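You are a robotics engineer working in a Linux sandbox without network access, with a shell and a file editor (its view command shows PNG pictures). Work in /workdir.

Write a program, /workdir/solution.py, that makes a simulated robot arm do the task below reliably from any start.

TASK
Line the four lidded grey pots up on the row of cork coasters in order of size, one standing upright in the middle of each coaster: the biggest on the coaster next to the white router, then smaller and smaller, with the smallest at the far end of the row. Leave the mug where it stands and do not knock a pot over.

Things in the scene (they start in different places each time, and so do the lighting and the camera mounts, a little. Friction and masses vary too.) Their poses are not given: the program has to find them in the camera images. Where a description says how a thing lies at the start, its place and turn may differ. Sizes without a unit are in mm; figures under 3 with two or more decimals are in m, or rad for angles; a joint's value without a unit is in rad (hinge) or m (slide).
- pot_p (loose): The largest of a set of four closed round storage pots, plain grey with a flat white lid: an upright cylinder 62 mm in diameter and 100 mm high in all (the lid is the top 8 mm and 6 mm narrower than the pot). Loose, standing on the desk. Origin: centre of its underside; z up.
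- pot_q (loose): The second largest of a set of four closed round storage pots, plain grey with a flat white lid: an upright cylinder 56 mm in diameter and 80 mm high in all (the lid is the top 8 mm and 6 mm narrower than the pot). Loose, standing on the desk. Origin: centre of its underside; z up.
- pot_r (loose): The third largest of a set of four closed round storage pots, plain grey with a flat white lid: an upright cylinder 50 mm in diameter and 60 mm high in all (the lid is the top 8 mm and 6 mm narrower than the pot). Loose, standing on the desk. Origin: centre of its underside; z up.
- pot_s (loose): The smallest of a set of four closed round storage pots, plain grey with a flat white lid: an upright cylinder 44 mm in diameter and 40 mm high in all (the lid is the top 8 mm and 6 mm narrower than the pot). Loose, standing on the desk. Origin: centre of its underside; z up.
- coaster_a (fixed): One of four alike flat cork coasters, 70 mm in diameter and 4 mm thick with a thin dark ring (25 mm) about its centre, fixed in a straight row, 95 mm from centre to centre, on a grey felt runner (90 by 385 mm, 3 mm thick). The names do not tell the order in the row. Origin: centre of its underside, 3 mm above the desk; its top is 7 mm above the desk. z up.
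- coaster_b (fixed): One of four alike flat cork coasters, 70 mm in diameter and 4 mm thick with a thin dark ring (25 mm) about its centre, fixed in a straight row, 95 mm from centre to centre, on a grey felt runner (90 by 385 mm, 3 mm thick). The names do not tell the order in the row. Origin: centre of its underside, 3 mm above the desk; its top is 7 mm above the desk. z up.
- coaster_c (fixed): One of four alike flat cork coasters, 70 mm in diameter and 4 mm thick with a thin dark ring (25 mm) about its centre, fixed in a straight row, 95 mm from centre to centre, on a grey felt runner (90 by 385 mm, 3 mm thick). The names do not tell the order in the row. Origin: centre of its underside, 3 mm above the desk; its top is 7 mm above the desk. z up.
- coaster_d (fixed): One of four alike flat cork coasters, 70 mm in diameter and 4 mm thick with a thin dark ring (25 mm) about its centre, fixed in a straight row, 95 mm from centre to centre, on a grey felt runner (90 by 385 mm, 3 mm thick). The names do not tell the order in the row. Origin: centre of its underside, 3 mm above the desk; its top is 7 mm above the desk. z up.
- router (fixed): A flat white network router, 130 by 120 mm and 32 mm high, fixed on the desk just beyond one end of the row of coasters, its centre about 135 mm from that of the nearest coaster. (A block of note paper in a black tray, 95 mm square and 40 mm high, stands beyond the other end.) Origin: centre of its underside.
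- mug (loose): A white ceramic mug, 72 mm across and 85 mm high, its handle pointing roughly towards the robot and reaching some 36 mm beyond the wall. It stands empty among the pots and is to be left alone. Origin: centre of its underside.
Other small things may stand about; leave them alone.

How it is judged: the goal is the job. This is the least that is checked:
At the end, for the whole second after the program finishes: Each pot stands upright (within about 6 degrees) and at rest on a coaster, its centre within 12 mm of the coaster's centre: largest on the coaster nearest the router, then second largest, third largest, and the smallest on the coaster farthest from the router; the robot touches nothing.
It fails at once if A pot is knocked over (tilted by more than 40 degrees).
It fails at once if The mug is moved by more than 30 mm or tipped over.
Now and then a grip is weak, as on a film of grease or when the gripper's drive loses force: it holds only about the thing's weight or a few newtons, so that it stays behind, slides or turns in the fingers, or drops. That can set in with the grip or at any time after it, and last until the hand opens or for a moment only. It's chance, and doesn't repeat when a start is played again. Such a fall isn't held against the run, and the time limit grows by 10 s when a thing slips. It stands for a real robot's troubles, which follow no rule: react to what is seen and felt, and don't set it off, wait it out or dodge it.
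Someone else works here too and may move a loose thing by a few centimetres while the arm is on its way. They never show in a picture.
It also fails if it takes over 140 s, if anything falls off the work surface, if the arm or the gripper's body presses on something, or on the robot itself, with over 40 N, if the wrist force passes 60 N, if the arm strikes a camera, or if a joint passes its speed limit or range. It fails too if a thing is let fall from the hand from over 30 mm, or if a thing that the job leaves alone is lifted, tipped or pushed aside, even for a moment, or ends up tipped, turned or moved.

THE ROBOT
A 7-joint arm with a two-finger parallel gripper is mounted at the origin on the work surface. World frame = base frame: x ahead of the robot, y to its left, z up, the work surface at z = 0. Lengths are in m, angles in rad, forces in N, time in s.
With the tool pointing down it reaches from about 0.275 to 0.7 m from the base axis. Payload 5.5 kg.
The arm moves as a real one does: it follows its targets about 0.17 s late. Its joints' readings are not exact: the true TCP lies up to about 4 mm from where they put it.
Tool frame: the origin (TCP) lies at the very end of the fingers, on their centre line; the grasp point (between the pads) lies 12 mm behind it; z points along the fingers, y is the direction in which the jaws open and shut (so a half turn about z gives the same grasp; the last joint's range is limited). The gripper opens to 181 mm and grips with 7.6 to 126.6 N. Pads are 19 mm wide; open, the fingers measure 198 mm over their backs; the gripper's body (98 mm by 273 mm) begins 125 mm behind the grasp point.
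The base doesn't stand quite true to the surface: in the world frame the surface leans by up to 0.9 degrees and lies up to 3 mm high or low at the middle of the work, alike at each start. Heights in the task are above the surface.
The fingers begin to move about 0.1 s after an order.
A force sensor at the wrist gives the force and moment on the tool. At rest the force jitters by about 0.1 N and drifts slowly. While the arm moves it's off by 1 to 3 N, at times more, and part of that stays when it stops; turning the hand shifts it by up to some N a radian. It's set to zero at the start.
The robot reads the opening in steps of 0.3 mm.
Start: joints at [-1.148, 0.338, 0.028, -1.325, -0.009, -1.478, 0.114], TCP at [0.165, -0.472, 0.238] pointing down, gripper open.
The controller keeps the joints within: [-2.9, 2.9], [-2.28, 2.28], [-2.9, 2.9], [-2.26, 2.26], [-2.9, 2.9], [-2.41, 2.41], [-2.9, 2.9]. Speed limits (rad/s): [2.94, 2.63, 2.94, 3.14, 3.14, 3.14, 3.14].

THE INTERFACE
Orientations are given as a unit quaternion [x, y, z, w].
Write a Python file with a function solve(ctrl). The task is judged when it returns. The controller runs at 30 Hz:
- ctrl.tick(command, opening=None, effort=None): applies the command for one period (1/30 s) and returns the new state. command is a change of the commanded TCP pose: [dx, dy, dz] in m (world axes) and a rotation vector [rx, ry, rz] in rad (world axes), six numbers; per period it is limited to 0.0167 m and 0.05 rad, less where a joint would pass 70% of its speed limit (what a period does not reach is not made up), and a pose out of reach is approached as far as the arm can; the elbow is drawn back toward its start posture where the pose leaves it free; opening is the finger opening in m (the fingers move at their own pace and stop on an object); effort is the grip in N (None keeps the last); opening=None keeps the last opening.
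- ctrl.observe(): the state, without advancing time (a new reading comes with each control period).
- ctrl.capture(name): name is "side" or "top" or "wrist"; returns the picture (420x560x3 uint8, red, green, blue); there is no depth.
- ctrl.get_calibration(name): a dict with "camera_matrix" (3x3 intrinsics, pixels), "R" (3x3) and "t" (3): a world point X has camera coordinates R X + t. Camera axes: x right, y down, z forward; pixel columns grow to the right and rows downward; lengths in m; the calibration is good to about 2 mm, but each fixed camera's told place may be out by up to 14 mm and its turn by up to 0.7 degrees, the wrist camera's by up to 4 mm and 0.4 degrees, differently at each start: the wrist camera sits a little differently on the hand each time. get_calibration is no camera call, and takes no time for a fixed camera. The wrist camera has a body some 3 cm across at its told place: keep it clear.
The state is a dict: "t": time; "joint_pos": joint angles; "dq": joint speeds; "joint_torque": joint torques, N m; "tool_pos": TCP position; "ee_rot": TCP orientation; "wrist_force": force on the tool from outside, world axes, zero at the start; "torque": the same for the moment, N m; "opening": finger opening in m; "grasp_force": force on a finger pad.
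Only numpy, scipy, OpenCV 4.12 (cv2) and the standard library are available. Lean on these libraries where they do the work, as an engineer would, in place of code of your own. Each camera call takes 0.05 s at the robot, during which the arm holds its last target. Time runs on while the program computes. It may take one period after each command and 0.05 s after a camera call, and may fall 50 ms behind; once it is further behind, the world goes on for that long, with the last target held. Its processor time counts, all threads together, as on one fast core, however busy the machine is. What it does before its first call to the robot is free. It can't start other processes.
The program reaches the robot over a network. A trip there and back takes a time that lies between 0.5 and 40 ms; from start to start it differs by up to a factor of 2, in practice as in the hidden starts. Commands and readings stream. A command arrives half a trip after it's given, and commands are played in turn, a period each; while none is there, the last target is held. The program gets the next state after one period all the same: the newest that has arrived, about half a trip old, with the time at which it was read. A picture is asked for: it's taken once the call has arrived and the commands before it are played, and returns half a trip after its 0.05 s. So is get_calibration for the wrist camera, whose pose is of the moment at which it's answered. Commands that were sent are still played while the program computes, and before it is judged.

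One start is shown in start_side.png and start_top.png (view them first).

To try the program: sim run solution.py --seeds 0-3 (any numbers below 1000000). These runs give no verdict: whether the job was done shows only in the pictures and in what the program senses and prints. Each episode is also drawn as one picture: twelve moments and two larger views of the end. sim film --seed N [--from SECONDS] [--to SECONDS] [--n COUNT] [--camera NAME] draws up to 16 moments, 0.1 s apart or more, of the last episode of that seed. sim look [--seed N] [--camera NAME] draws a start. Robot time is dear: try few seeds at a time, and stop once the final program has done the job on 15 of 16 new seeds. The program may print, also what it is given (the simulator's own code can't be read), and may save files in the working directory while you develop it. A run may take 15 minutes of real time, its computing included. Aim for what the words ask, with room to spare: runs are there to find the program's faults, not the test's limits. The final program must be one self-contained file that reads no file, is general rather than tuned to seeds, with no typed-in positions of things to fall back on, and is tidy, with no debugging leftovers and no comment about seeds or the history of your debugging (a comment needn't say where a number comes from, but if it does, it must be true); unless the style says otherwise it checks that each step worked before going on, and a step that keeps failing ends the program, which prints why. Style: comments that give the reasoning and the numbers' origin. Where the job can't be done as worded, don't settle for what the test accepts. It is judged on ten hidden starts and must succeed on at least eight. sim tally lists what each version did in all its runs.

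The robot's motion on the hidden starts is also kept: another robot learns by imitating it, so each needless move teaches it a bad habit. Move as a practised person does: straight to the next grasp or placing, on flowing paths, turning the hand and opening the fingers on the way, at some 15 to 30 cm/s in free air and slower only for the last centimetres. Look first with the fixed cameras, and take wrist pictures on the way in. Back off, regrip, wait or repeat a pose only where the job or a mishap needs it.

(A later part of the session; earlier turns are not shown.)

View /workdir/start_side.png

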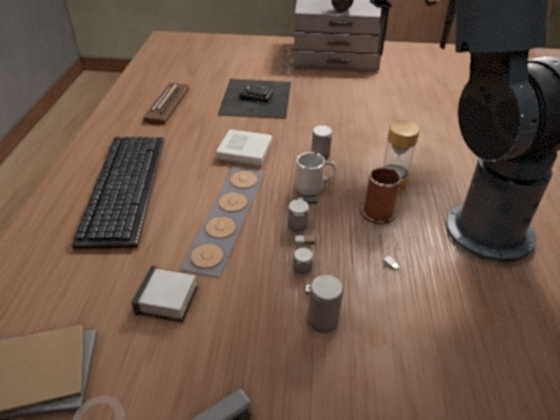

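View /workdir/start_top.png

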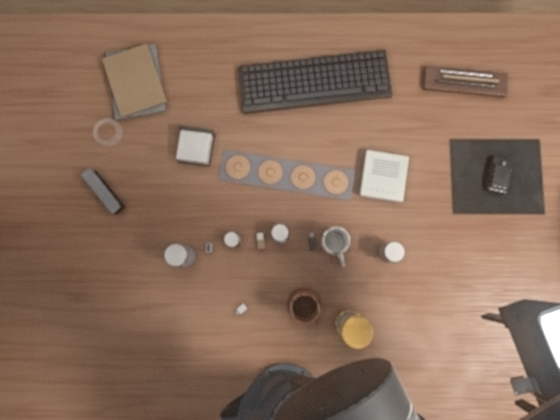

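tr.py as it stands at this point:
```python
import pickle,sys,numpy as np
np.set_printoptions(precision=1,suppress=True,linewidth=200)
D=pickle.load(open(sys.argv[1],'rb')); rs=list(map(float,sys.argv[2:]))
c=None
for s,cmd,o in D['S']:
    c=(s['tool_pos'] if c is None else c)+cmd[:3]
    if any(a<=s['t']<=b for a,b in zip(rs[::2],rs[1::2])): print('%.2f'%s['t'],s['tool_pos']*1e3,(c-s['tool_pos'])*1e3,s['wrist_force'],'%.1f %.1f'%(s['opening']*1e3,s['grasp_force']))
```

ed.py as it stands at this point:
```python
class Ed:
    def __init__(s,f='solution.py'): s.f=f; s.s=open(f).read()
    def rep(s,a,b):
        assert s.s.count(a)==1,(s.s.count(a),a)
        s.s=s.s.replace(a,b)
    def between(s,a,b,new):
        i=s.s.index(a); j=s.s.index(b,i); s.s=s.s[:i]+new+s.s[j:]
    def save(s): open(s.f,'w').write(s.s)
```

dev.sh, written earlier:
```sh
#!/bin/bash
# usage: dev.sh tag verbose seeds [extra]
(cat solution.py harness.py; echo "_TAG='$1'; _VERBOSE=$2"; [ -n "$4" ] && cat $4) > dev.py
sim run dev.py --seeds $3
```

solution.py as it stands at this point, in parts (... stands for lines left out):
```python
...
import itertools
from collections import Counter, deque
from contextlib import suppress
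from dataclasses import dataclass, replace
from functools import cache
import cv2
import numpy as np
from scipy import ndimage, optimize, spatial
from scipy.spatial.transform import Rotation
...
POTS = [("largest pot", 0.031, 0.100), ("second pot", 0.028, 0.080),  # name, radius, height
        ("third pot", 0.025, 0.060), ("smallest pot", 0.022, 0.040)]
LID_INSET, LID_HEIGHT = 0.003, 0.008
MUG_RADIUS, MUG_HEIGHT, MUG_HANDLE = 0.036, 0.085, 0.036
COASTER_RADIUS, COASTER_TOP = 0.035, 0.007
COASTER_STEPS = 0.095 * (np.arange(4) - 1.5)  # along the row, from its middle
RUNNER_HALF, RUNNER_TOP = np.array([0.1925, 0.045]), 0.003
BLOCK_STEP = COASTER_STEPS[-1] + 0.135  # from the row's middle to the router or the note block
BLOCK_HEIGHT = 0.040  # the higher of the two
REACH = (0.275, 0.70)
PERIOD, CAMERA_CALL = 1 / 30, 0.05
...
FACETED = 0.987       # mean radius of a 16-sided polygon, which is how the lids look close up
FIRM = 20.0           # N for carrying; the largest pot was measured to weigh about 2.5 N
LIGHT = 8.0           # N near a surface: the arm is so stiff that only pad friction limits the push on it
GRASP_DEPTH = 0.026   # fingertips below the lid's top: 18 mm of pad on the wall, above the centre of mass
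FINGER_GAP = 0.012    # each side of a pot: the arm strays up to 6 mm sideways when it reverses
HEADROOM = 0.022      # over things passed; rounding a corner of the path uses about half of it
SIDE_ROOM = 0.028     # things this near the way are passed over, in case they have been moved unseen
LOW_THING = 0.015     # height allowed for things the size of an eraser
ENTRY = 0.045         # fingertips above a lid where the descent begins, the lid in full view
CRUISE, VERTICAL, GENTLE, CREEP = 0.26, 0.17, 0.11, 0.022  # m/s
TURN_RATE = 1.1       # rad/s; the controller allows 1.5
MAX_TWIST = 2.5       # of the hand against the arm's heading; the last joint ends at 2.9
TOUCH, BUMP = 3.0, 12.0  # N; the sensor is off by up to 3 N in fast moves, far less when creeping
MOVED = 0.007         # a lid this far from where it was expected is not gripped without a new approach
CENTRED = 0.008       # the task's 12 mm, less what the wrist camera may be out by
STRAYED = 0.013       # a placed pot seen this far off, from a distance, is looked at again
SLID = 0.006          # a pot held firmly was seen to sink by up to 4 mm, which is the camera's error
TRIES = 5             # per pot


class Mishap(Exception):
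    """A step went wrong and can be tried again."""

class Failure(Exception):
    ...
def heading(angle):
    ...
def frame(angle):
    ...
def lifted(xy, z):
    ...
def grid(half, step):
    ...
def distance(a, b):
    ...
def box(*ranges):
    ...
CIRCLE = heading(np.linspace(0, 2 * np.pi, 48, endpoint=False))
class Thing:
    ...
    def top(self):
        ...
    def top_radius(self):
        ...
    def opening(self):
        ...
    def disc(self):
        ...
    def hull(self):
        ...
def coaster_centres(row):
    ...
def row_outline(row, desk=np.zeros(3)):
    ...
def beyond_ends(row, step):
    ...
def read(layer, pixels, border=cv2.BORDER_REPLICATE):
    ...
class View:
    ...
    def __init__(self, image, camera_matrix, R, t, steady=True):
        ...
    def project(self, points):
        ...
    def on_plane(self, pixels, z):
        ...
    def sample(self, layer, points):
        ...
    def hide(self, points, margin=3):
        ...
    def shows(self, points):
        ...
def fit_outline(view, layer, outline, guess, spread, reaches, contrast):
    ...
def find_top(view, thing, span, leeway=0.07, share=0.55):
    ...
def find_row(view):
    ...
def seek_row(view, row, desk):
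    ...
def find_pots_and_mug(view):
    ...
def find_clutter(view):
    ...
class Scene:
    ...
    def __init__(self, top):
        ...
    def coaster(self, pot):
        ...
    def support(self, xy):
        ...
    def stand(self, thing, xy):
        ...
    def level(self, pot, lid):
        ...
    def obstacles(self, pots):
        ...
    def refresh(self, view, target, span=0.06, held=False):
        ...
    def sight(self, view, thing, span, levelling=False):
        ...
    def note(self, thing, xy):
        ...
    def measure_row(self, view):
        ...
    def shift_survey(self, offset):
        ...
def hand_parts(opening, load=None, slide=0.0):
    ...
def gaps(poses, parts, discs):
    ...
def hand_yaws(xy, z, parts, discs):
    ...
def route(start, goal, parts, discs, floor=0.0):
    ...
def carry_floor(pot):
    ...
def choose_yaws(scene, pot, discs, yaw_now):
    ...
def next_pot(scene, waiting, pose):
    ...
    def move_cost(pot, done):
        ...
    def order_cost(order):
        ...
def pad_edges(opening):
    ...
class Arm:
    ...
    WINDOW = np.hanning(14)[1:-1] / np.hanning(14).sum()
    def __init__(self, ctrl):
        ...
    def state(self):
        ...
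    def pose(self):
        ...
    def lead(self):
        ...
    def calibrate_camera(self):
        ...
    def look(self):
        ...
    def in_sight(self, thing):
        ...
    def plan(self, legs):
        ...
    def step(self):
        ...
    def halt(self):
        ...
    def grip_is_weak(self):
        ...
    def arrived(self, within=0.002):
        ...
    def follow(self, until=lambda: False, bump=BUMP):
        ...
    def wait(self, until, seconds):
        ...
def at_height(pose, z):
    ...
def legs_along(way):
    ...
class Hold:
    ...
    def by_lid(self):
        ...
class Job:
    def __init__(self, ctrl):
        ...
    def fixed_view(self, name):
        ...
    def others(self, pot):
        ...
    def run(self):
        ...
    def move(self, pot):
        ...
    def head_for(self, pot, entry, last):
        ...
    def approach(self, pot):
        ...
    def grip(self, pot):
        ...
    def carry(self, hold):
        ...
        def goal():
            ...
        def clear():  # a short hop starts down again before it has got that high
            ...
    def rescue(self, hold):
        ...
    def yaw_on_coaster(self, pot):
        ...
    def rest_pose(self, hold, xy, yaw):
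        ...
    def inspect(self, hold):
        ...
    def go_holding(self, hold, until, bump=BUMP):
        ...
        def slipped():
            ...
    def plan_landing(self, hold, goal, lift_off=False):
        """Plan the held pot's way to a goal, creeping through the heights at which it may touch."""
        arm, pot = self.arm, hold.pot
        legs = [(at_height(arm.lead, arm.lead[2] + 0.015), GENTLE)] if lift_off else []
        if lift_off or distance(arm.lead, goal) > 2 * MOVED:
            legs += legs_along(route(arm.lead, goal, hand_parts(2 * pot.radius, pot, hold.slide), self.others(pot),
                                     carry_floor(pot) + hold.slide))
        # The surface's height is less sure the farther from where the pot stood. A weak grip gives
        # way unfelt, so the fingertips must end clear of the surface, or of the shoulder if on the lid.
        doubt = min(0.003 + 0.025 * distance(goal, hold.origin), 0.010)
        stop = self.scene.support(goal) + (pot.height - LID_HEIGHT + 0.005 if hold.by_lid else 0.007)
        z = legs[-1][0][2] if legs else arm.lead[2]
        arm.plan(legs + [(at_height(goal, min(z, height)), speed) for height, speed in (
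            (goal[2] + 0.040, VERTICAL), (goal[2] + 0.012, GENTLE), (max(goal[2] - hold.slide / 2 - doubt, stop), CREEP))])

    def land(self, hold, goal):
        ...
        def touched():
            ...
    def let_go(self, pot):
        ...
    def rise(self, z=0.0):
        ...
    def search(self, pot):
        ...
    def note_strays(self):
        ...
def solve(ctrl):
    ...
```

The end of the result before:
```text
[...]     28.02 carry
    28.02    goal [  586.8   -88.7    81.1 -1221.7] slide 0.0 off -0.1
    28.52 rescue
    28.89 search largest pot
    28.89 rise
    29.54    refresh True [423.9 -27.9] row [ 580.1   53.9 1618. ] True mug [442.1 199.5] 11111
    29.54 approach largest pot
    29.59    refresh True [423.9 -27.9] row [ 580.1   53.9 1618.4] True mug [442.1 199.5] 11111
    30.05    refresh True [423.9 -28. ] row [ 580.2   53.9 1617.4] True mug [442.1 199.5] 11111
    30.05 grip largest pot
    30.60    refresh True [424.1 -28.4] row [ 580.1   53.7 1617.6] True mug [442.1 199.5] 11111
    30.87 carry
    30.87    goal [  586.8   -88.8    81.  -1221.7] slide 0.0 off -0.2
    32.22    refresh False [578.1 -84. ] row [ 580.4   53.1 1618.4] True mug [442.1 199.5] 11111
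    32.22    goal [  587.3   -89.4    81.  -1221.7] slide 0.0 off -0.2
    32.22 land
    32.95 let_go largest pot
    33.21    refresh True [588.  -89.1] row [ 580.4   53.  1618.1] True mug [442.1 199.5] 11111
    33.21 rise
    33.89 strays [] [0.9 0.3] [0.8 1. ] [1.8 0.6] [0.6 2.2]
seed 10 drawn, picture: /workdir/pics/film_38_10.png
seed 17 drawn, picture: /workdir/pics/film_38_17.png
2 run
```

```bash
cd /workdir && python3 tr.py data/r_f_13154.pkl 27.9 28.95; python3 tr.py data/r_f_27406.pkl 21.7 22.7
```

```text
27.93 [424.2 -28.2  74. ] [-0.7  0.4 -1.5] [0.6 0.2 0.5] 78.7 0.0
27.96 [424.1 -28.2  73.9] [-0.7  0.3 -1.4] [0.3 0.1 0.4] 72.6 0.0
27.99 [424.1 -28.2  73.8] [ 0.1 -0.   0.1] [ 0.8 -0.1  0.4] 65.9 0.0
28.02 [424.  -28.2  73.7] [0.1 0.  0.2] [-0.1  0.2  4.1] 61.8 8.0
28.06 [424.  -28.2  73.7] [0.1 0.  0.3] [ 1.2  1.9 10.2] 61.8 8.0
28.09 [424.  -28.2  73.6] [0.2 0.  0.4] [ 2.2  2.8 12. ] 61.8 8.0
28.12 [424.  -28.3  73.6] [0.2 0.1 0.8] [ 2.   2.6 11.9] 61.8 8.0
28.16 [423.9 -28.3  73.7] [0.2 0.1 1.6] [ 1.9  2.7 11.1] 61.8 8.0
28.19 [423.9 -28.3  73.7] [0.2 0.1 2.9] [ 1.9  2.4 10.5] 61.8 8.0
28.23 [423.8 -28.4  73.6] [0.4 0.2 4.8] [-0.6  0.2 -1. ] 61.8 8.0
28.26 [423.6 -28.5  73.7] [0.6 0.3 7.4] [ 1.9 -0.   0.2] 61.8 8.0
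28.29 [422.2 -28.6  73.7] [ 1.9  0.4 10.7] [1.2 0.7 0. ] 61.8 8.0
28.32 [420.3 -28.7  73.9] [ 3.9  0.5 14.4] [-0.7  0.2 -2.2] 61.8 8.0
28.36 [418.8 -28.8  74.7] [ 5.7  0.4 17.8] [-1.3  0.5 -2. ] 61.8 8.0
28.39 [418.3 -28.7  76.4] [ 7.1 -0.  20.3] [-1.7  0.3 -2.3] 61.8 8.0
28.43 [418.6 -28.5  79.1] [ 8.5 -0.8 21.6] [-1.5  0.3 -3.5] 61.8 12.4
28.46 [419.6 -28.3  82.7] [10.4 -2.1 21.5] [-1.2  0.4 -2.3] 61.4 12.4
28.49 [421.1 -28.   86.9] [12.9 -4.  20.1] [-1.3 -0.9 -1.8] 61.1 12.4
28.52 [423.3 -27.6  91.4] [16.1 -6.3 17.5] [-0.3  0.3 -1.5] 55.4 10.4
28.56 [425.9 -27.7  95.8] [ 5.4 -3.1 13.1] [ 0.1  1.1 -0.8] 55.0 12.3
28.59 [429.  -28.1  99.7] [-5.7  0.5  9.2] [-1.6  0.4  1.5] 43.5 0.0
28.62 [431.1 -28.3 102.6] [-7.9  0.7  6.3] [ 2.6 -0.7  1.6] 29.1 0.0
28.66 [431.3 -28.3 104.3] [-8.   0.7  4.6] [2.7 0.9 0.8] 15.4 0.0
28.69 [430.6 -28.5 105.8] [-7.4  0.9  3.1] [1.2 0.  0.3] 7.7 0.0
28.73 [430.5 -28.4 107.5] [-7.2  0.8  1.4] [ 0.8 -0.7  0.9] 3.8 0.0
28.76 [430.3 -28.2 108.9] [-7.   0.6 -0. ] [ 1.  -0.9  0.7] 1.9 0.0
28.79 [429.7 -28.  109.9] [-6.4  0.3 -1. ] [ 0.2 -0.7  0.1] 1.0 0.0
28.82 [428.7 -27.7 110.5] [-5.4  0.1 -1.6] [-0.3 -0.2  0.9] 0.3 0.0
28.86 [427.7 -27.5 110.7] [-4.5 -0.1 -1.8] [-0.   0.1  1. ] 0.3 0.0
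28.89 [426.9 -27.3 110.7] [-3.6 -0.3 -1.8] [-0.1  0.4  0.6] 0.3 0.0
28.93 [426.1 -27.2 110.5] [-2.9 -0.4 -1.6] [0.2 0.3 0.6] 0.3 0.0
21.72 [377.6 219.4  10.4] [ 2.3  2.2 10.5] [ 0.8 -0.  -1.7] 44.5 0.0
21.75 [376.4 218.5  10.8] [ 3.5  3.1 14. ] [-0.2  0.  -2.1] 44.5 0.0
21.78 [375.6 217.9  11.7] [ 4.3  3.5 17.6] [-0.3 -0.7 -2.4] 44.5 0.0
21.82 [375.4 217.7  13.5] [ 4.8  3.4 20.8] [-0.3 -0.6 -2.5] 44.5 0.0
21.85 [375.7 217.8  16.1] [ 5.3  2.6 23.3] [ 0.1 -0.2 -1.7] 44.5 0.0
21.88 [376.2 218.1  19.7] [ 6.   1.1 25.2] [-1.1 -1.1 -0.8] 44.8 0.1
21.92 [376.9 218.4  24. ] [ 7.  -1.1 26.4] [-0.7 -1.1 -0.4] 44.8 0.0
21.95 [377.8 218.6  28.8] [ 8.7 -4.1 27.1] [ 0.5 -1.4 -0.3] 44.8 0.0
21.98 [378.7 218.7  34. ] [11.1 -7.7 27. ] [-1.9 -0.4 -0.1] 44.8 0.0
22.02 [379.8 218.4  39.3] [ 14.  -11.7  26.1] [-0.1  0.2 -1.4] 44.8 0.0
22.05 [381.5 217.6  44.6] [ 17.  -15.7  24.5] [-1.9  0.2 -0.4] 44.8 0.0
22.08 [383.8 216.   49.9] [ 19.7 -19.5  22. ] [-2.1  0.5 -0. ] 44.8 0.0
22.12 [386.8 213.6  55. ] [ 22.1 -22.9  19. ] [-1.   0.2  0.8] 42.2 0.0
22.15 [390.6 210.5  59.6] [ 24.  -25.8  15.5] [-0.2 -0.1  0.8] 38.1 0.0
22.18 [394.7 206.9  63.6] [ 11.8 -13.6  11.5] [1.  0.2 0.6] 32.3 0.0
22.22 [399. 203.  67.] [-0.5 -1.   8.2] [ 1.2 -1.3  1. ] 25.9 0.0
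22.25 [402.1 199.9  69.3] [-11.6  10.6   5.8] [ 3.4 -3.1  2. ] 18.9 0.0
22.28 [402.9 198.7  70.8] [-12.4  11.9   4.4] [ 4.2 -3.6  1.3] 11.8 0.0
22.32 [401.7 199.1  71.6] [-11.2  11.4   3.5] [ 0.5 -3.2 -0.3] 5.8 0.0
22.35 [400.5 201.1  72.8] [-9.9  9.4  2.3] [-0.  -1.   1.2] 2.9 0.0
22.38 [399.3 203.8  74.1] [-8.8  6.7  1. ] [-0.7  0.6  0.8] 1.6 0.0
22.42 [398.3 206.5  75.4] [-7.8  4.1 -0.3] [0.5 0.7 0.6] 0.6 0.0
22.45 [397.2 208.6  76.3] [-6.7  2.  -1.2] [0.  0.  0.4] 0.3 0.0
22.48 [396.  209.9  76.8] [-5.4  0.6 -1.6] [0.2 0.1 0.2] 0.3 0.0
22.52 [394.7 210.7  76.9] [-4.2 -0.1 -1.8] [ 0.1 -0.3 -0.3] 0.3 0.0
22.55 [393.7 211.   76.8] [-3.1 -0.5 -1.7] [-0.1 -0.3 -0.5] 0.3 0.0
22.58 [392.8 211.2  76.6] [-2.3 -0.6 -1.5] [-0.3 -0.3 -0.7] 0.3 0.0
```

```bash
cd /workdir && cat > inj2.py <<'E'
_st=dict(n=0,drop=0,k=0,low=False,moved=False)
_cf=carry_floor
carry_floor=lambda pot: pot.height-GRASP_DEPTH+0.024 if _st['low'] else _cf(pot)
_o=Job.others
def _others(self,pot):
    d=_o(self,pot)
    return d[d[:,3]>0.02] if _st['low'] else d
Job.others=_others
_c=Job.carry
def _carry(self,hold):
    _st['n']+=1; _st['hold']=hold; _st['job']=self; _st['low']=_st['drop']<2 and _st['n']!=2
    try: return _c(self,hold)
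    finally: _st['low']=False
Job.carry=_carry
def _tamper(s,cmd,o,e):
    if o==0 and 'hold' in _st:
        h=_st['hold']; p=s.c.observe()['tool_pos']
        if _st['k'] or (_st['low'] and distance(p,h.origin)>0.06 and distance(p,_st['job'].scene.coaster(h.pot))>0.05 and p[2]-h.hang-_st['job'].scene.support(p)<0.028):
            _st['k']+=1
            if _st['k']==1: _log('INJECT drop',h.pot.name,p)
            if _st['k']>4: _st['k']=0; _st['drop']+=1; _st['low']=False
            return cmd,h.width+0.004,e
    return cmd,o,e
E
./dev.sh g 1 10,17 inj2.py | grep -v level | cut -c1-150
```

```text
seed 10: ran (29.63 s, 0.36 s of it while the program computed)
  peaks (forces smoothed over 0.04 s; joint_speed as a share of its limit): {'wrist_N': 16.12, 'joint_speed': 0.23}
  printed:
    15.4 s, third pot: it slipped in the fingers
    18.7 s, third pot: it stands 11 mm off its coaster's centre
    All four pots stand on their coasters.
    data/r_g_27406.pkl
    0.38 approach largest pot
    1.23    refresh True [ 373.4 -419.5] row [ 555.7 -115.  1545. ] False mug [360.6 327. ] 10000
    1.79    refresh True [ 374.1 -420.5] row [ 556.  -113.2 1550.4] True mug [360.9 328.8] 10000
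    1.79 grip largest pot
    2.34    refresh True [ 372.9 -420.6] row [ 556.  -113.2 1550.4] True mug [360.9 328.8] 10000
    2.61 carry
    2.61    goal [  553.6  -257.1    82.  -1221.7] slide 0.0 off -1.5
    4.19    refresh False [ 547.  -261.3] row [ 556.2 -113.2 1552.6] True mug [361.1 328.8] 10000
    4.19    goal [  554.1  -257.1    82.  -1221.7] slide 0.0 off -1.5
    4.19 land
    5.16 let_go largest pot
    5.41    refresh True [ 553.4 -257. ] row [ 555.9 -113.2 1553.6] True mug [360.8 328.8] 10000
    5.46 approach second pot
    6.98    refresh True [425.3 -41.9] row [ 555.9 -113.2 1553.6] True mug [360.8 328.8] 11000
    7.27    refresh True [425.9 -42.6] row [ 557.1 -111.3 1555.9] True mug [362.  330.7] 11000
    7.27 grip second pot
    7.85    refresh True [425.6 -42.9] row [ 556.8 -111.  1555.9] True mug [361.7 331.1] 11000
    8.12 carry
    8.12    goal [  556.1  -158.6    62.2 -1221.7] slide 0.0 off -0.1
    9.47    refresh False [ 549.9 -151. ] row [ 556.6 -111.7 1554.8] True mug [361.5 330.3] 11000
    9.47    goal [  555.9  -159.3    62.2 -1221.7] slide 0.0 off -0.1
    9.47 land
    10.17 let_go second pot
    10.43    refresh True [ 557.3 -159.1] row [ 556.4 -112.3 1553.9] True mug [361.3 329.7] 11000
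    10.43 approach third pot
    11.94    refresh True [442.3  72.3] row [ 556.4 -112.3 1553.9] True mug [361.3 329.7] 11100
    12.22    refresh True [442.1  73.4] row [ 557.5 -110.  1554.7] True mug [362.4 332. ] 11100
    12.22 grip third pot
    12.81    refresh True [441.7  73.1] row [ 557.3 -110.1 1555.1] True mug [362.2 332. ] 11100
    13.07 carry
    13.07    goal [  558.1   -62.8    41.4 -1221.7] slide 0.0 off -0.2
    14.01 INJECT drop third pot [509.8  -5.   61.9]
    14.37    refresh False [552.2 -55.9] row [ 557.3 -110.1 1555.1] True mug [362.2 332. ] 11100
    14.37    goal [  558.1   -62.8    41.4 -1221.7] slide 0.0 off -0.2
    14.37 land
    14.37 rescue
    14.70 search third pot
    14.70 rise
    15.45    refresh True [538.1 -26.9] row [ 557.4 -110.8 1554.5] True mug [362.3 331.2] 11100
    15.45 approach third pot
    15.50    refresh True [537.9 -27. ] row [ 557.4 -110.9 1554.9] True mug [362.3 331.1] 11100
    16.08    refresh True [538.2 -27. ] row [ 557.5 -111.2 1555.8] True mug [362.3 330.8] 11100
    16.08 grip third pot
    16.64    refresh True [538.  -27.1] row [ 557.1 -111.3 1557. ] True mug [362.  330.7] 11100
    16.91 carry
    16.91    goal [  557.9   -64.1    41.6 -1221.7] slide 0.0 off -0.3
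    17.62    refresh False [554.3 -53.2] row [ 557.1 -111.3 1557. ] True mug [362.  330.7] 11100
    17.62    goal [  557.9   -64.1    41.6 -1221.7] slide 0.0 off -0.3
    17.62 land
    18.49 let_go third pot
    18.74    refresh True [562.3 -73.6] row [ 556.9 -111.4 1555.8] True mug [361.7 330.6] 11100
    18.74 approach third pot
    19.32    refresh True [562.4 -73.3] row [ 557.1 -111.1 1554.2] True mug [362.  330.9] 11100
    19.62    refresh True [562.8 -73.3] row [ 557.5 -110.8 1554.5] True mug [362.4 331.3] 11100
    19.62 grip third pot
    20.17    refresh True [562.2 -73.5] row [ 556.9 -111.1 1554.9] True mug [361.8 330.9] 11100
    20.43 carry
    20.43    goal [  558.    -64.5    41.1 -1221.7] slide 0.0 off -0.9
    20.88    refresh False [557.3 -73.8] row [ 556.9 -111.  1555. ] True mug [361.7 331. ] 11100
    20.88    goal [  557.9   -64.4    41.1 -1221.7] slide 0.0 off -0.9
    20.88 land
    21.72 let_go third pot
    21.98    refresh True [557.6 -64. ] row [ 557.  -111.6 1553.8] True mug [361.8 330.4] 11100
    21.98 approach smallest pot
    23.79    refresh True [380.  220.8] row [ 557.  -111.6 1553.8] True mug [361.8 330.4] 11110
    24.11    refresh True [379.6 221.6] row [ 557.  -111.6 1553.8] True mug [361.8 330.4] 11110
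    24.11 grip smallest pot
    24.66    refresh True [379.3 221.3] row [ 557.  -111.6 1553.8] True mug [361.8 330.4] 11110
    24.93 carry
    24.93    goal [  559.5    30.7    20.7 -1221.7] slide 0.0 off -0.3
    26.68    refresh False [551.9  35.3] row [ 558.  -112.1 1555.8] True mug [362.9 329.9] 11110
    26.68    goal [  560.3    30.1    20.7 -1221.7] slide 0.0 off -0.3
    26.68 land
    27.32 let_go smallest pot
    27.57    refresh True [563.5  31.4] row [ 557.7 -112.1 1556.4] True mug [362.5 329.9] 11110
    27.57 rise
    28.25 strays [] [-2.2 -2.5] [0.3 0.5] [-0.8  0.6] [3.8 1. ]
seed 17: ran (32.71 s, 0.39 s of it while the program computed)
  peaks (forces smoothed over 0.04 s; joint_speed as a share of its limit): {'wrist_N': 17.88, 'joint_speed': 0.26}
  printed:
    5.4 s, third pot: it slipped in the fingers
    21.7 s, second pot: it slipped in the fingers
    All four pots stand on their coasters.
    data/r_g_13154.pkl
    0.36 approach third pot
    1.82    refresh True [ 460.5 -247.3] row [ 579.8   51.1 1616.4] False mug [444.2 193.5] 01100
    2.40    refresh True [ 459.5 -247.9] row [ 579.8   51.1 1616.4] False mug [444.2 193.5] 01100
    2.40 grip third pot
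    2.95    refresh True [ 459.6 -248. ] row [ 579.8   51.1 1616.4] False mug [444.2 193.5] 01100
    3.22 carry
    3.22    goal [  577.8    98.1    42.6 -1221.7] slide 0.0 off -0.5
    3.98 INJECT drop third pot [ 483.7 -190.2   62.5]
    4.32 rescue
    4.72 search third pot
    4.72 rise
    5.40    refresh True [ 518.9 -135.6] row [ 580.1   52.8 1617.9] True mug [444.5 195.2] 01100
    5.40 approach third pot
    5.51    refresh True [ 518.8 -135.6] row [ 579.9   52.7 1618.3] True mug [444.3 195.2] 01100
    6.19    refresh True [ 519.  -135.9] row [ 580.1   52.5 1618.6] True mug [444.4 194.9] 01100
    6.19 grip third pot
    6.74    refresh True [ 519.  -136.1] row [ 579.8   52.4 1619.4] True mug [444.2 194.8] 01100
    7.01 carry
    7.01    goal [ 578.3   98.7   42.5 -959.9] slide 0.0 off -1.4
    8.77    refresh False [574.4  88.4] row [ 580.8   55.  1617.8] True mug [445.1 197.5] 01100
    8.77    goal [ 579.3  101.4   42.5 -959.9] slide 0.0 off -1.4
    8.77 land
    9.67 let_go third pot
    9.92    refresh True [579.9 100.7] row [ 580.7   54.9 1617.1] True mug [445.1 197.3] 01100
    9.97 approach smallest pot
    11.49    refresh True [386.9 266.5] row [ 580.7   54.9 1617.1] True mug [442.9 199.1] 01111
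    11.88    refresh True [386.2 267. ] row [ 578.4   55.9 1618.8] True mug [441.9 199.7] 01111
    11.88 grip smallest pot
    12.47    refresh True [386.3 267. ] row [ 578.4   55.9 1618.8] True mug [442.1 199.5] 01111
    12.73 carry
    12.73    goal [  571.5   198.3    19.1 -1221.7] slide 0.0 off 0.0
    14.68    refresh False [560.  201.1] row [ 580.5   54.9 1616.6] True mug [442.1 199.5] 01111
    14.68    goal [  574.    197.3    19.1 -1221.7] slide 0.0 off 0.0
    14.68 land
    15.38 let_go smallest pot
    15.64    refresh True [574.4 197.8] row [ 580.7   55.  1617.2] True mug [442.1 199.5] 01111
    15.64 approach second pot
    18.19    refresh True [ 363.9 -353.8] row [ 580.7   55.  1617.2] True mug [442.1 199.5] 01111
    18.68    refresh True [ 363.2 -354.9] row [ 580.7   55.  1617.2] True mug [442.1 199.5] 01111
    18.68 grip second pot
    19.23    refresh True [ 363.3 -355.3] row [ 580.7   55.  1617.2] True mug [442.1 199.5] 01111
    19.49 carry
    19.49    goal [  582.6     8.4    59.  -1221.7] slide 0.0 off 0.9
    20.26 INJECT drop second pot [ 400.8 -303.1   80.5]
    20.59 rescue
    20.99 search second pot
    20.99 rise
    21.72    refresh True [ 452.7 -261.1] row [ 580.2   51.8 1617.4] True mug [442.1 199.5] 01111
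    21.72 approach second pot
    21.77    refresh True [ 452.7 -261.2] row [ 580.1   51.5 1618.3] True mug [442.1 199.5] 01111
    22.32    refresh True [ 452.7 -261.5] row [ 579.9   51.4 1618.8] True mug [442.1 199.5] 01111
    22.32 grip second pot
    22.91    refresh True [ 452.9 -262. ] row [ 579.9   51.4 1618.8] True mug [442.1 199.5] 01111
    23.18 carry
    23.18    goal [  582.3     3.7    60.1 -1221.7] slide 0.0 off -0.2
    24.99    refresh False [576.8  -5.6] row [ 580.6   54.  1616.8] True mug [442.1 199.5] 01111
    24.99    goal [  582.9     6.4    60.1 -1221.7] slide 0.0 off -0.2
    24.99 land
    25.76 let_go second pot
    26.01    refresh True [583.3   6.1] row [ 580.7   54.2 1616.5] True mug [442.1 199.5] 01111
    26.01 approach largest pot
    27.10    refresh True [421.4 -27.6] row [ 580.7   54.2 1616.5] True mug [442.1 199.5] 11111
    27.42    refresh True [423.  -27.3] row [ 580.2   54.  1616.6] True mug [442.1 199.5] 11111
    27.42 grip largest pot
    28.03    refresh True [423.  -27.8] row [ 580.    53.8 1617.2] True mug [442.1 199.5] 11111
    28.30 carry
    28.30    goal [  586.6   -88.4    81.7 -1221.7] slide 0.0 off 0.1
    29.65    refresh False [577.8 -83.3] row [ 580.4   53.1 1618.4] True mug [442.1 199.5] 11111
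    29.65    goal [  587.2   -89.1    81.7 -1221.7] slide 0.0 off 0.1
    29.65 land
    30.38 let_go largest pot
    30.64    refresh True [588.4 -89.1] row [ 580.4   53.  1618.3] True mug [442.1 199.5] 11111
    30.64 rise
    31.32 strays [] [1.3 0.2] [0.7 0.6] [1.8 0.3] [0.8 2.5]
seed 10 drawn, picture: /workdir/pics/film_40_10.png
seed 17 drawn, picture: /workdir/pics/film_40_17.png
2 run
```

```bash
cd /workdir && awk 'length>120{print FILENAME": "FNR": "$0}' solution.py; python3 - <<'E'
import ast,re,collections
s=open('solution.py').read(); t=ast.parse(s)
w=collections.Counter(re.findall(r'[A-Za-z_]\w*',s))
names=set()
for n in ast.walk(t):
    if isinstance(n,(ast.FunctionDef,ast.ClassDef)): names.add(n.name)
    if isinstance(n,ast.Name) and isinstance(n.ctx,ast.Store): names.add(n.id)
    if isinstance(n,ast.alias): names.add(n.asname or n.name)
    if isinstance(n,ast.arg): names.add(n.arg)
    if isinstance(n,ast.Attribute) and isinstance(n.ctx,ast.Store): names.add(n.attr)
print([n for n in names if w[n]<2])
print([ (m.start(),m.group()) for m in re.finditer(r'self\.image|\.image',s)])
E
```

```text
solution.py: 769:             raise Mishap(f"it stands {distance(pot.xy, self.scene.coaster(pot)) * 1000:.0f} mm off its coaster's centre")
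solution.py: 927:             (goal[2] + 0.040, VERTICAL), (goal[2] + 0.012, GENTLE), (max(goal[2] - hold.slide / 2 - doubt, stop), CREEP))])
[]
[(6913, 'self.image'), (17414, '.image')]
```

```bash
cd /workdir && python3 - <<'E'
from ed import Ed
e=Ed()
e.rep('''            raise Mishap(f"it stands {distance(pot.xy, self.scene.coaster(pot)) * 1000:.0f} mm off its coaster's centre")
''','''            error = distance(pot.xy, self.scene.coaster(pot))
            raise Mishap(f"it stands {error * 1000:.0f} mm off its coaster's centre")
''')
e.rep('''        arm.plan(legs + [(at_height(goal, min(z, height)), speed) for height, speed in (
            (goal[2] + 0.040, VERTICAL), (goal[2] + 0.012, GENTLE), (max(goal[2] - hold.slide / 2 - doubt, stop), CREEP))])
''','''        descent = [(goal[2] + 0.040, VERTICAL), (goal[2] + 0.012, GENTLE),
                   (max(goal[2] - hold.slide / 2 - doubt, stop), CREEP)]
        arm.plan(legs + [(at_height(goal, min(z, height)), speed) for height, speed in descent])
''')
e.rep('the sensor is off by up to 3 N in fast moves, far less when creeping','the sensor is off by 1 to 3 N in fast moves, far less when creeping')
e.rep('a pot held firmly was seen to sink by up to 4 mm, which is the camera\'s error','a pot held firmly seems to sink by up to 4 mm, which is the camera\'s error')
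e.save()
E
sim run solution.py --seeds 200-203
```

```text
seed 200: ran (29.71 s, 0.31 s of it while the program computed)
  peaks (forces smoothed over 0.04 s; joint_speed as a share of its limit): {'wrist_N': 16.05, 'joint_speed': 0.21}
  printed:
    16.1 s, second pot: it slipped in the fingers
    All four pots stand on their coasters.
seed 201: ran (21.97 s, 0.24 s of it while the program computed)
  peaks (forces smoothed over 0.04 s; joint_speed as a share of its limit): {'wrist_N': 16.14, 'joint_speed': 0.28}
  printed:
    All four pots stand on their coasters.
seed 202: ran (25.64 s, 0.18 s of it while the program computed)
  peaks (forces smoothed over 0.04 s; joint_speed as a share of its limit): {'wrist_N': 16.18, 'joint_speed': 0.22}
  printed:
    All four pots stand on their coasters.
seed 203: ran (24.07 s, 0.27 s of it while the program computed)
  peaks (forces smoothed over 0.04 s; joint_speed as a share of its limit): {'wrist_N': 15.37, 'joint_speed': 0.28}; upsets: ['pot_p was moved 23 mm at 1.4 s']
  printed:
    All four pots stand on their coasters.
seed 200 drawn, picture: /workdir/pics/film_44_200.png
seed 201 drawn, picture: /workdir/pics/film_44_201.png
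seed 202 drawn, picture: /workdir/pics/film_44_202.png
seed 203 drawn, picture: /workdir/pics/film_44_203.png
4 run
```

View /workdir/pics/film_44_200.png

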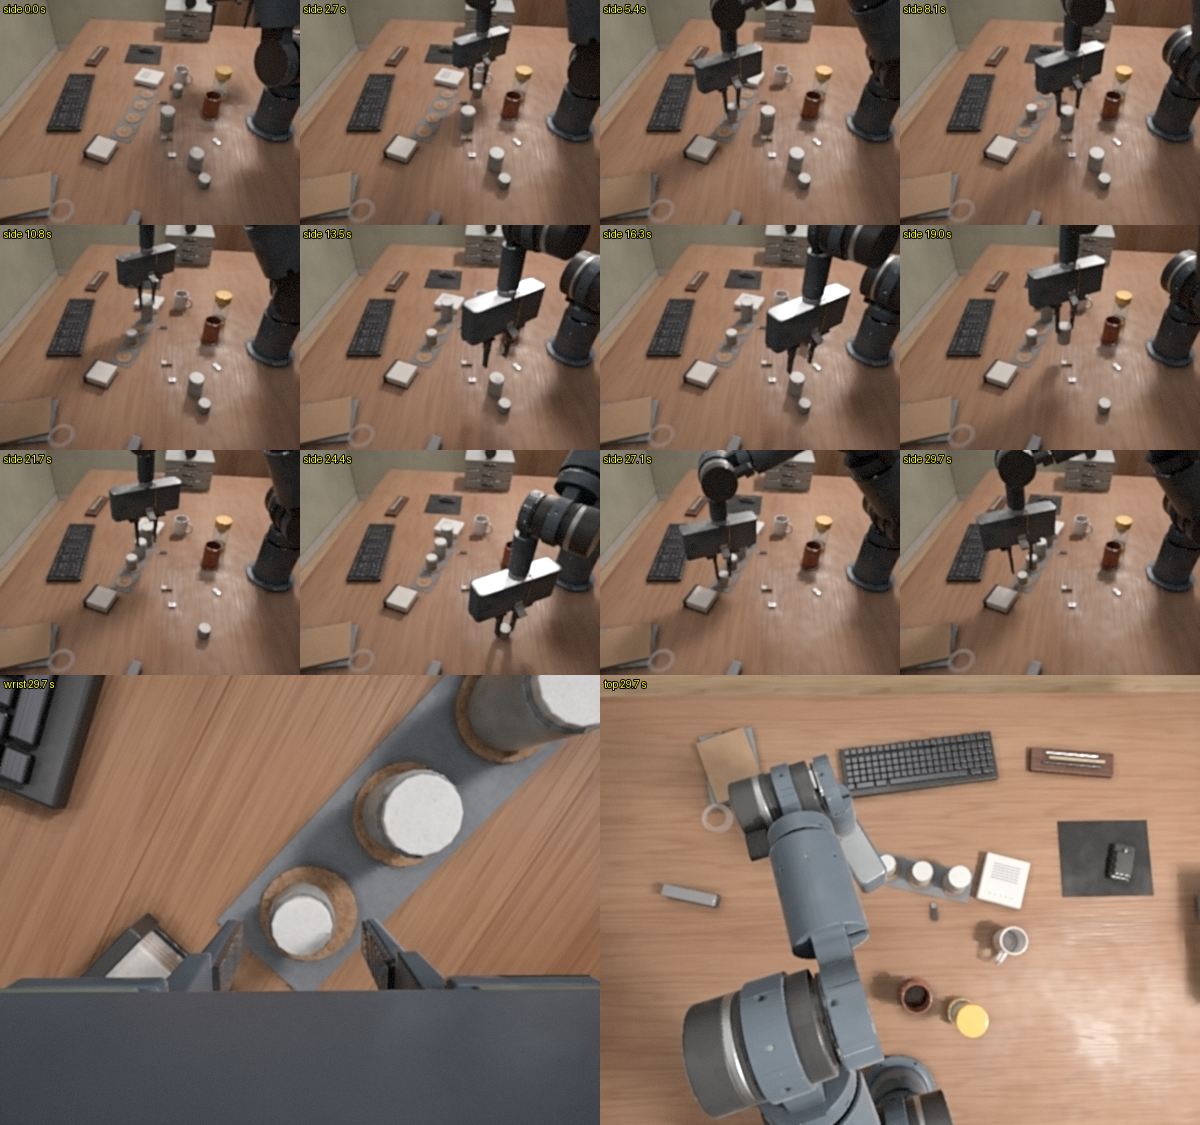

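```bash
cd /workdir && sim run solution.py --seeds 204-209
```

```text
seed 204: ran (24.22 s, 0.25 s of it while the program computed)
  peaks (forces smoothed over 0.04 s; joint_speed as a share of its limit): {'wrist_N': 17.35, 'joint_speed': 0.29}
  printed:
    All four pots stand on their coasters.
seed 205: ran (24.75 s, 0.2 s of it while the program computed)
  peaks (forces smoothed over 0.04 s; joint_speed as a share of its limit): {'wrist_N': 15.31, 'joint_speed': 0.32}; upsets: ['pot_p was moved 21 mm at 7.5 s']
  printed:
    All four pots stand on their coasters.
seed 206: ran (22.82 s, 0.27 s of it while the program computed)
  peaks (forces smoothed over 0.04 s; joint_speed as a share of its limit): {'wrist_N': 16.92, 'joint_speed': 0.3}; upsets: ['pot_p was moved 22 mm at 2.0 s']
  printed:
    All four pots stand on their coasters.
seed 207: ran (29.23 s, 0.19 s of it while the program computed)
  peaks (forces smoothed over 0.04 s; joint_speed as a share of its limit): {'wrist_N': 16.38, 'joint_speed': 0.31}; upsets: ['pot_p was moved 16 mm at 3.3 s']
  printed:
    18.2 s, second pot: it slipped in the fingers
    All four pots stand on their coasters.
seed 208: ran (26.39 s, 0.24 s of it while the program computed)
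  peaks (forces smoothed over 0.04 s; joint_speed as a share of its limit): {'wrist_N': 18.15, 'joint_speed': 0.29}
  printed:
    9.6 s, second pot: it slipped in the fingers
    All four pots stand on their coasters.
seed 209: ran (24.86 s, 0.17 s of it while the program computed)
  peaks (forces smoothed over 0.04 s; joint_speed as a share of its limit): {'wrist_N': 16.71, 'joint_speed': 0.31}
  printed:
    All four pots stand on their coasters.
seed 204 drawn, picture: /workdir/pics/film_50_204.png
seed 205 drawn, picture: /workdir/pics/film_50_205.png
seed 206 drawn, picture: /workdir/pics/film_50_206.png
seed 207 drawn, picture: /workdir/pics/film_50_207.png
seed 208 drawn, picture: /workdir/pics/film_50_208.png
seed 209 drawn, picture: /workdir/pics/film_50_209.png
6 run
```

```bash
cd /workdir && sim run solution.py --seeds 210-215
```

```text
seed 210: ran (23.88 s, 0.27 s of it while the program computed)
  peaks (forces smoothed over 0.04 s; joint_speed as a share of its limit): {'wrist_N': 15.98, 'joint_speed': 0.19}; upsets: ['pot_p was moved 23 mm at 1.1 s']
  printed:
    All four pots stand on their coasters.
seed 211: ran (27.18 s, 0.29 s of it while the program computed)
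  peaks (forces smoothed over 0.04 s; joint_speed as a share of its limit): {'wrist_N': 16.88, 'joint_speed': 0.25}; upsets: ['pot_p was moved 22 mm at 1.5 s']
  printed:
    16.4 s, smallest pot: the grip has lost force
    All four pots stand on their coasters.
seed 212: ran (24.53 s, 0.19 s of it while the program computed)
  peaks (forces smoothed over 0.04 s; joint_speed as a share of its limit): {'wrist_N': 17.05, 'joint_speed': 0.3}
  printed:
    All four pots stand on their coasters.
seed 213: ran (23.32 s, 0.23 s of it while the program computed)
  peaks (forces smoothed over 0.04 s; joint_speed as a share of its limit): {'wrist_N': 17.85, 'joint_speed': 0.31}
  printed:
    All four pots stand on their coasters.
seed 214: ran (26.26 s, 0.18 s of it while the program computed)
  peaks (forces smoothed over 0.04 s; joint_speed as a share of its limit): {'wrist_N': 15.54, 'joint_speed': 0.29}; upsets: ['pot_p was moved 24 mm at 1.2 s']
  printed:
    21.5 s, smallest pot: the grip has lost force
    All four pots stand on their coasters.
seed 215: ran (24.87 s, 0.19 s of it while the program computed)
  peaks (forces smoothed over 0.04 s; joint_speed as a share of its limit): {'wrist_N': 15.07, 'joint_speed': 0.3}; upsets: ['pot_p was moved 25 mm at 1.3 s']
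  printed:
    All four pots stand on their coasters.
seed 210 drawn, picture: /workdir/pics/film_56_210.png
seed 211 drawn, picture: /workdir/pics/film_56_211.png
seed 212 drawn, picture: /workdir/pics/film_56_212.png
seed 213 drawn, picture: /workdir/pics/film_56_213.png
seed 214 drawn, picture: /workdir/pics/film_56_214.png
seed 215 drawn, picture: /workdir/pics/film_56_215.png
6 run
```

```bash
cd /workdir && python3 - <<'E'
import cv2,glob,numpy as np
fs=[glob.glob('pics/film_*_%d.png'%s)[0] for s in range(200,216)]
for n in range(2):
    t=[]
    for f in fs[8*n:8*n+8]:
        im=cv2.imread(f); a=np.hstack([cv2.resize(im[675:],(800,300),interpolation=cv2.INTER_AREA), cv2.resize(im[460:660,930:1130],(300,300),interpolation=cv2.INTER_CUBIC)])
        cv2.putText(a,f[-7:-4],(10,290),0,1,(0,255,255),2); t.append(a)
    cv2.imwrite('end%d.png'%n,np.vstack([np.hstack(t[i:i+2]) for i in range(0,8,2)]))
E
sim tally | tail -5
```

View /workdir/end0.png

View /workdir/end1.png

```text
version 7, dev.py: 8 runs, on seeds 11-18; peak wrist force 18 N, highest fall 0 mm, largest shift of a thing to be left alone 0 mm
version 8, dev.py: 2 runs, on seeds 10,17; peak wrist force 72 N, highest fall 0 mm, largest shift of a thing to be left alone 0 mm
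version 9, dev.py: 2 runs, on seeds 10,17; peak wrist force 17 N, highest fall 0 mm, largest shift of a thing to be left alone 0 mm
version 10, dev.py: 2 runs, on seeds 10,17; peak wrist force 18 N, highest fall 10 mm, largest shift of a thing to be left alone 0 mm
version 11, solution.py as it stands: 16 runs, on seeds 200-215; peak wrist force 18 N, highest fall 0 mm, largest shift of a thing to be left alone 0 mm
```

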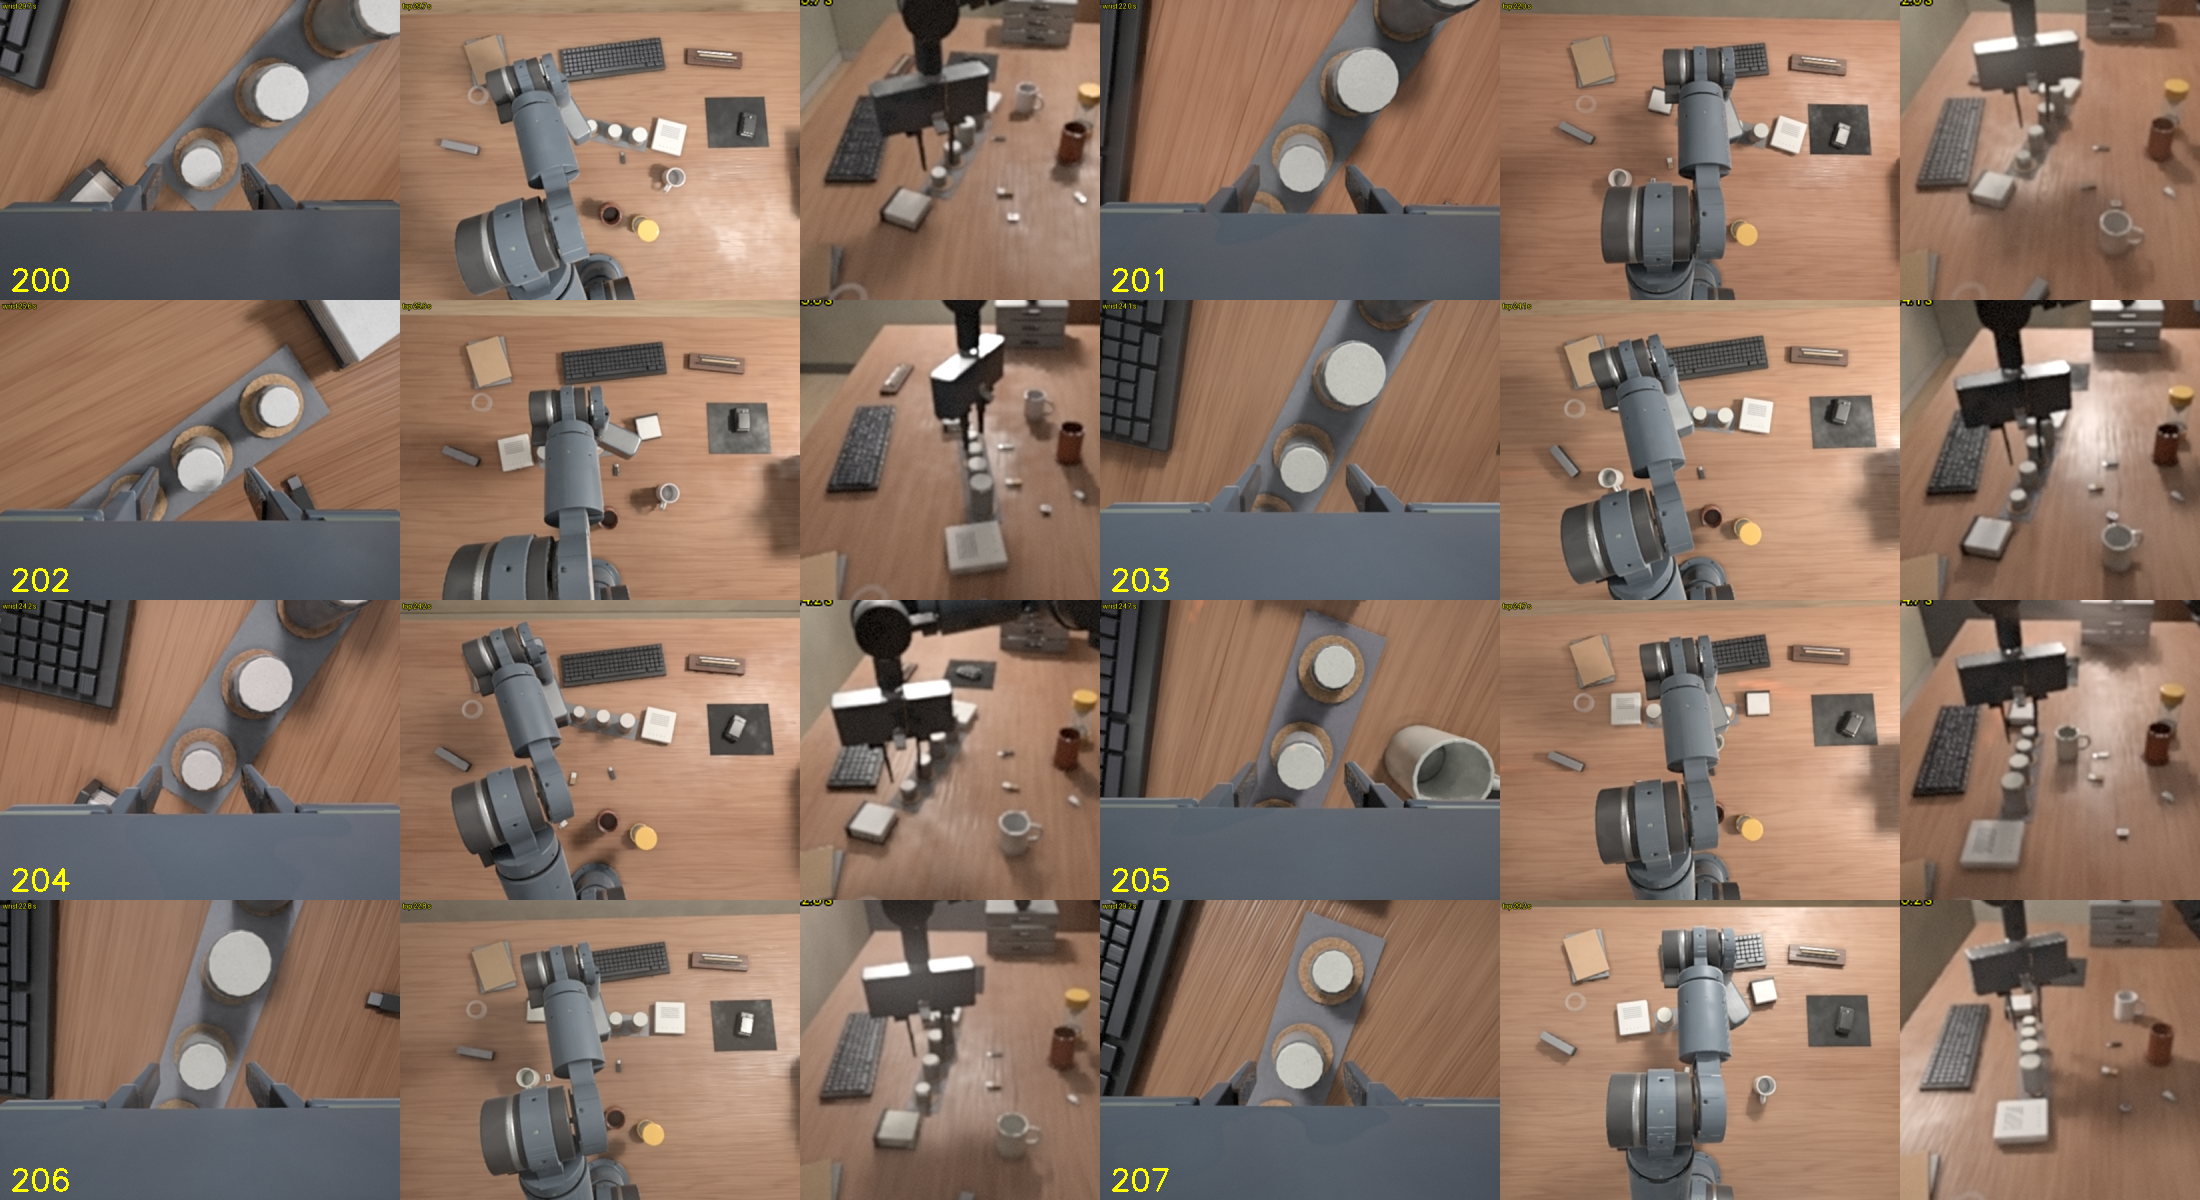

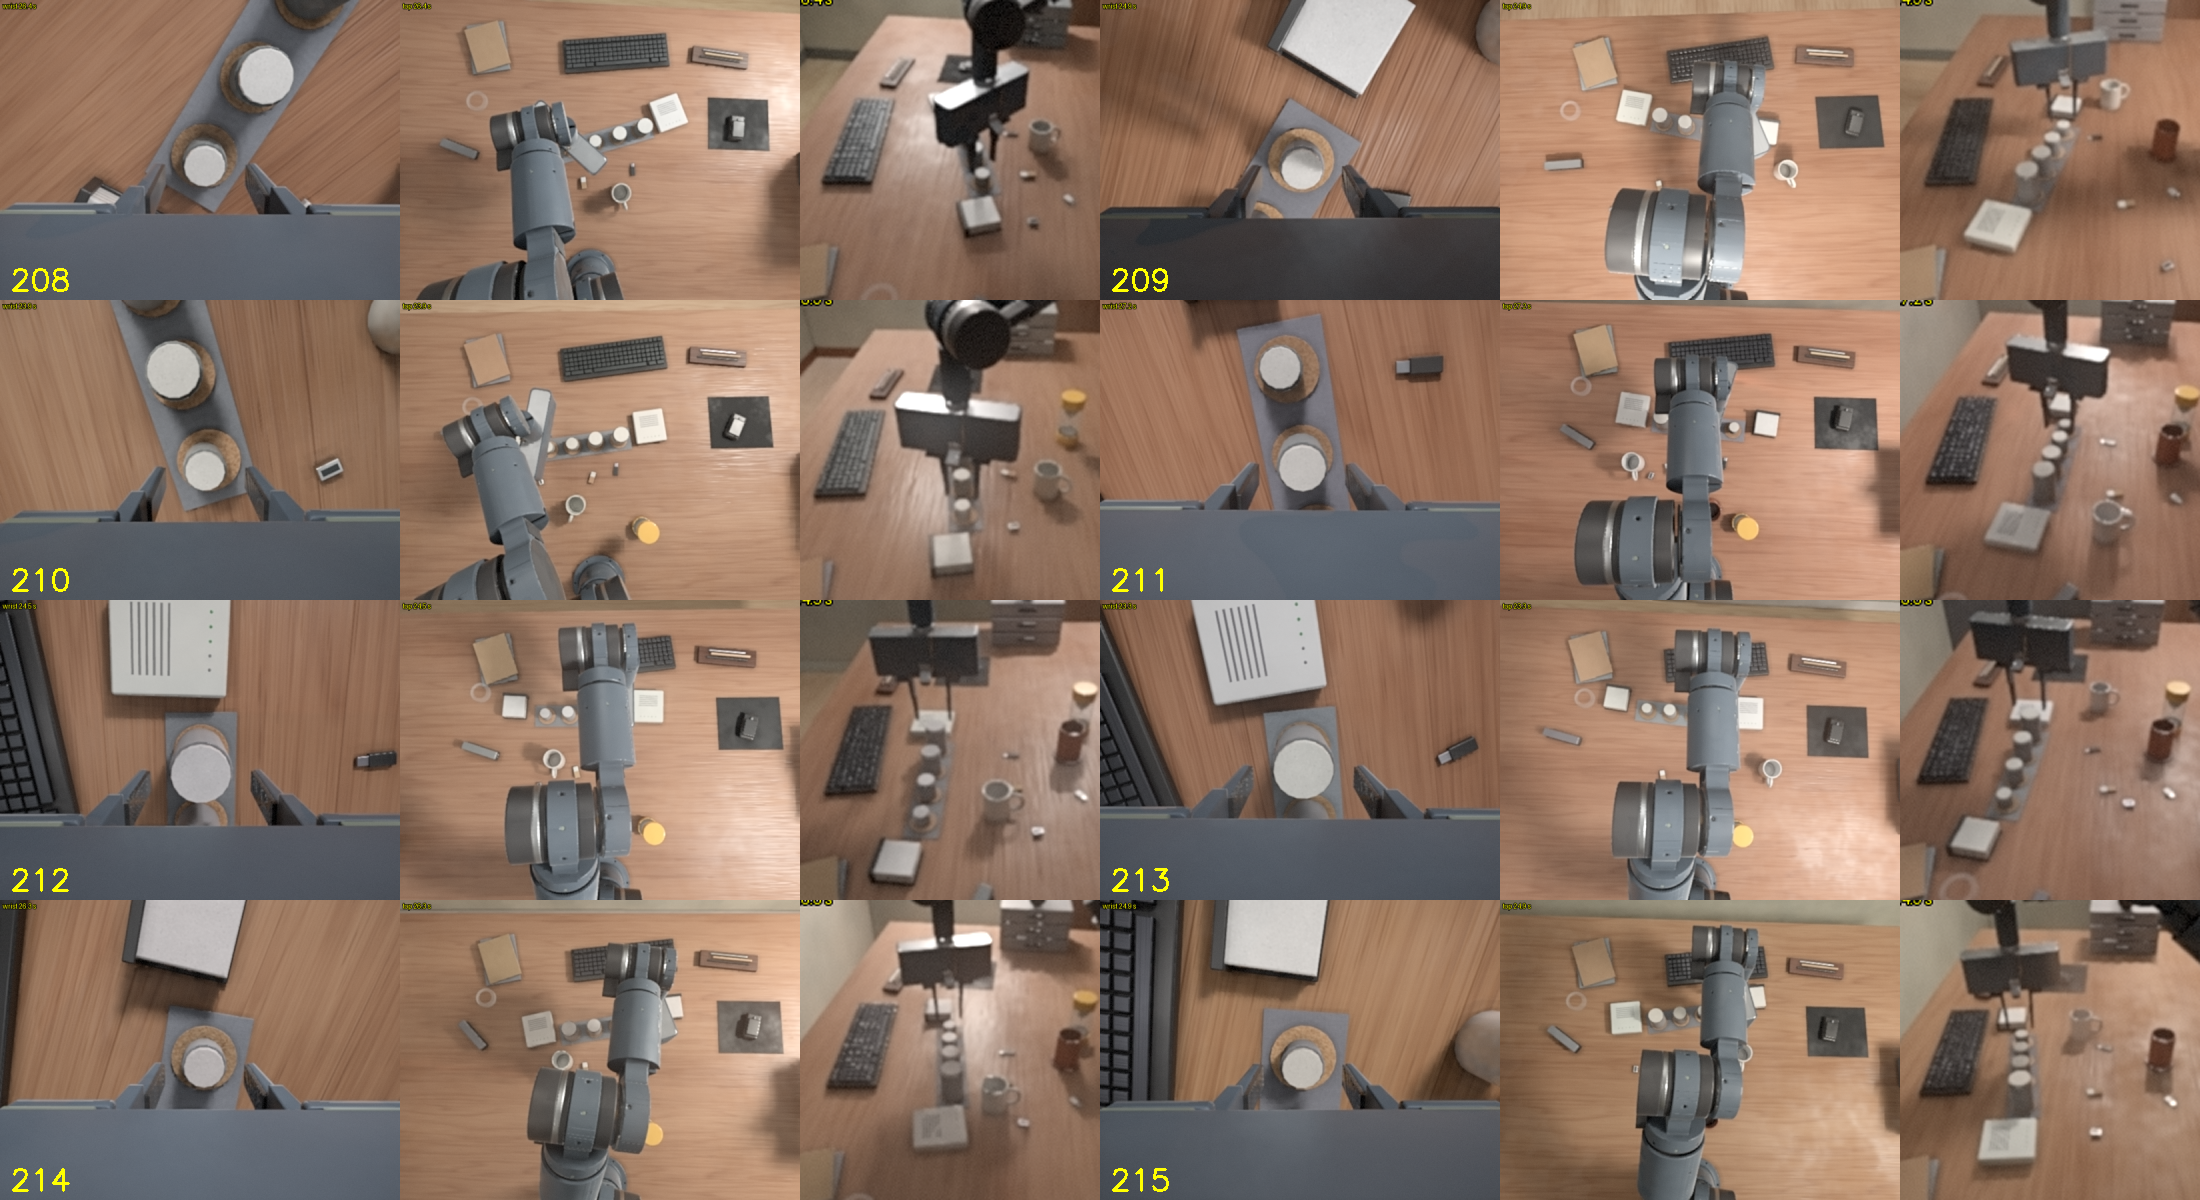

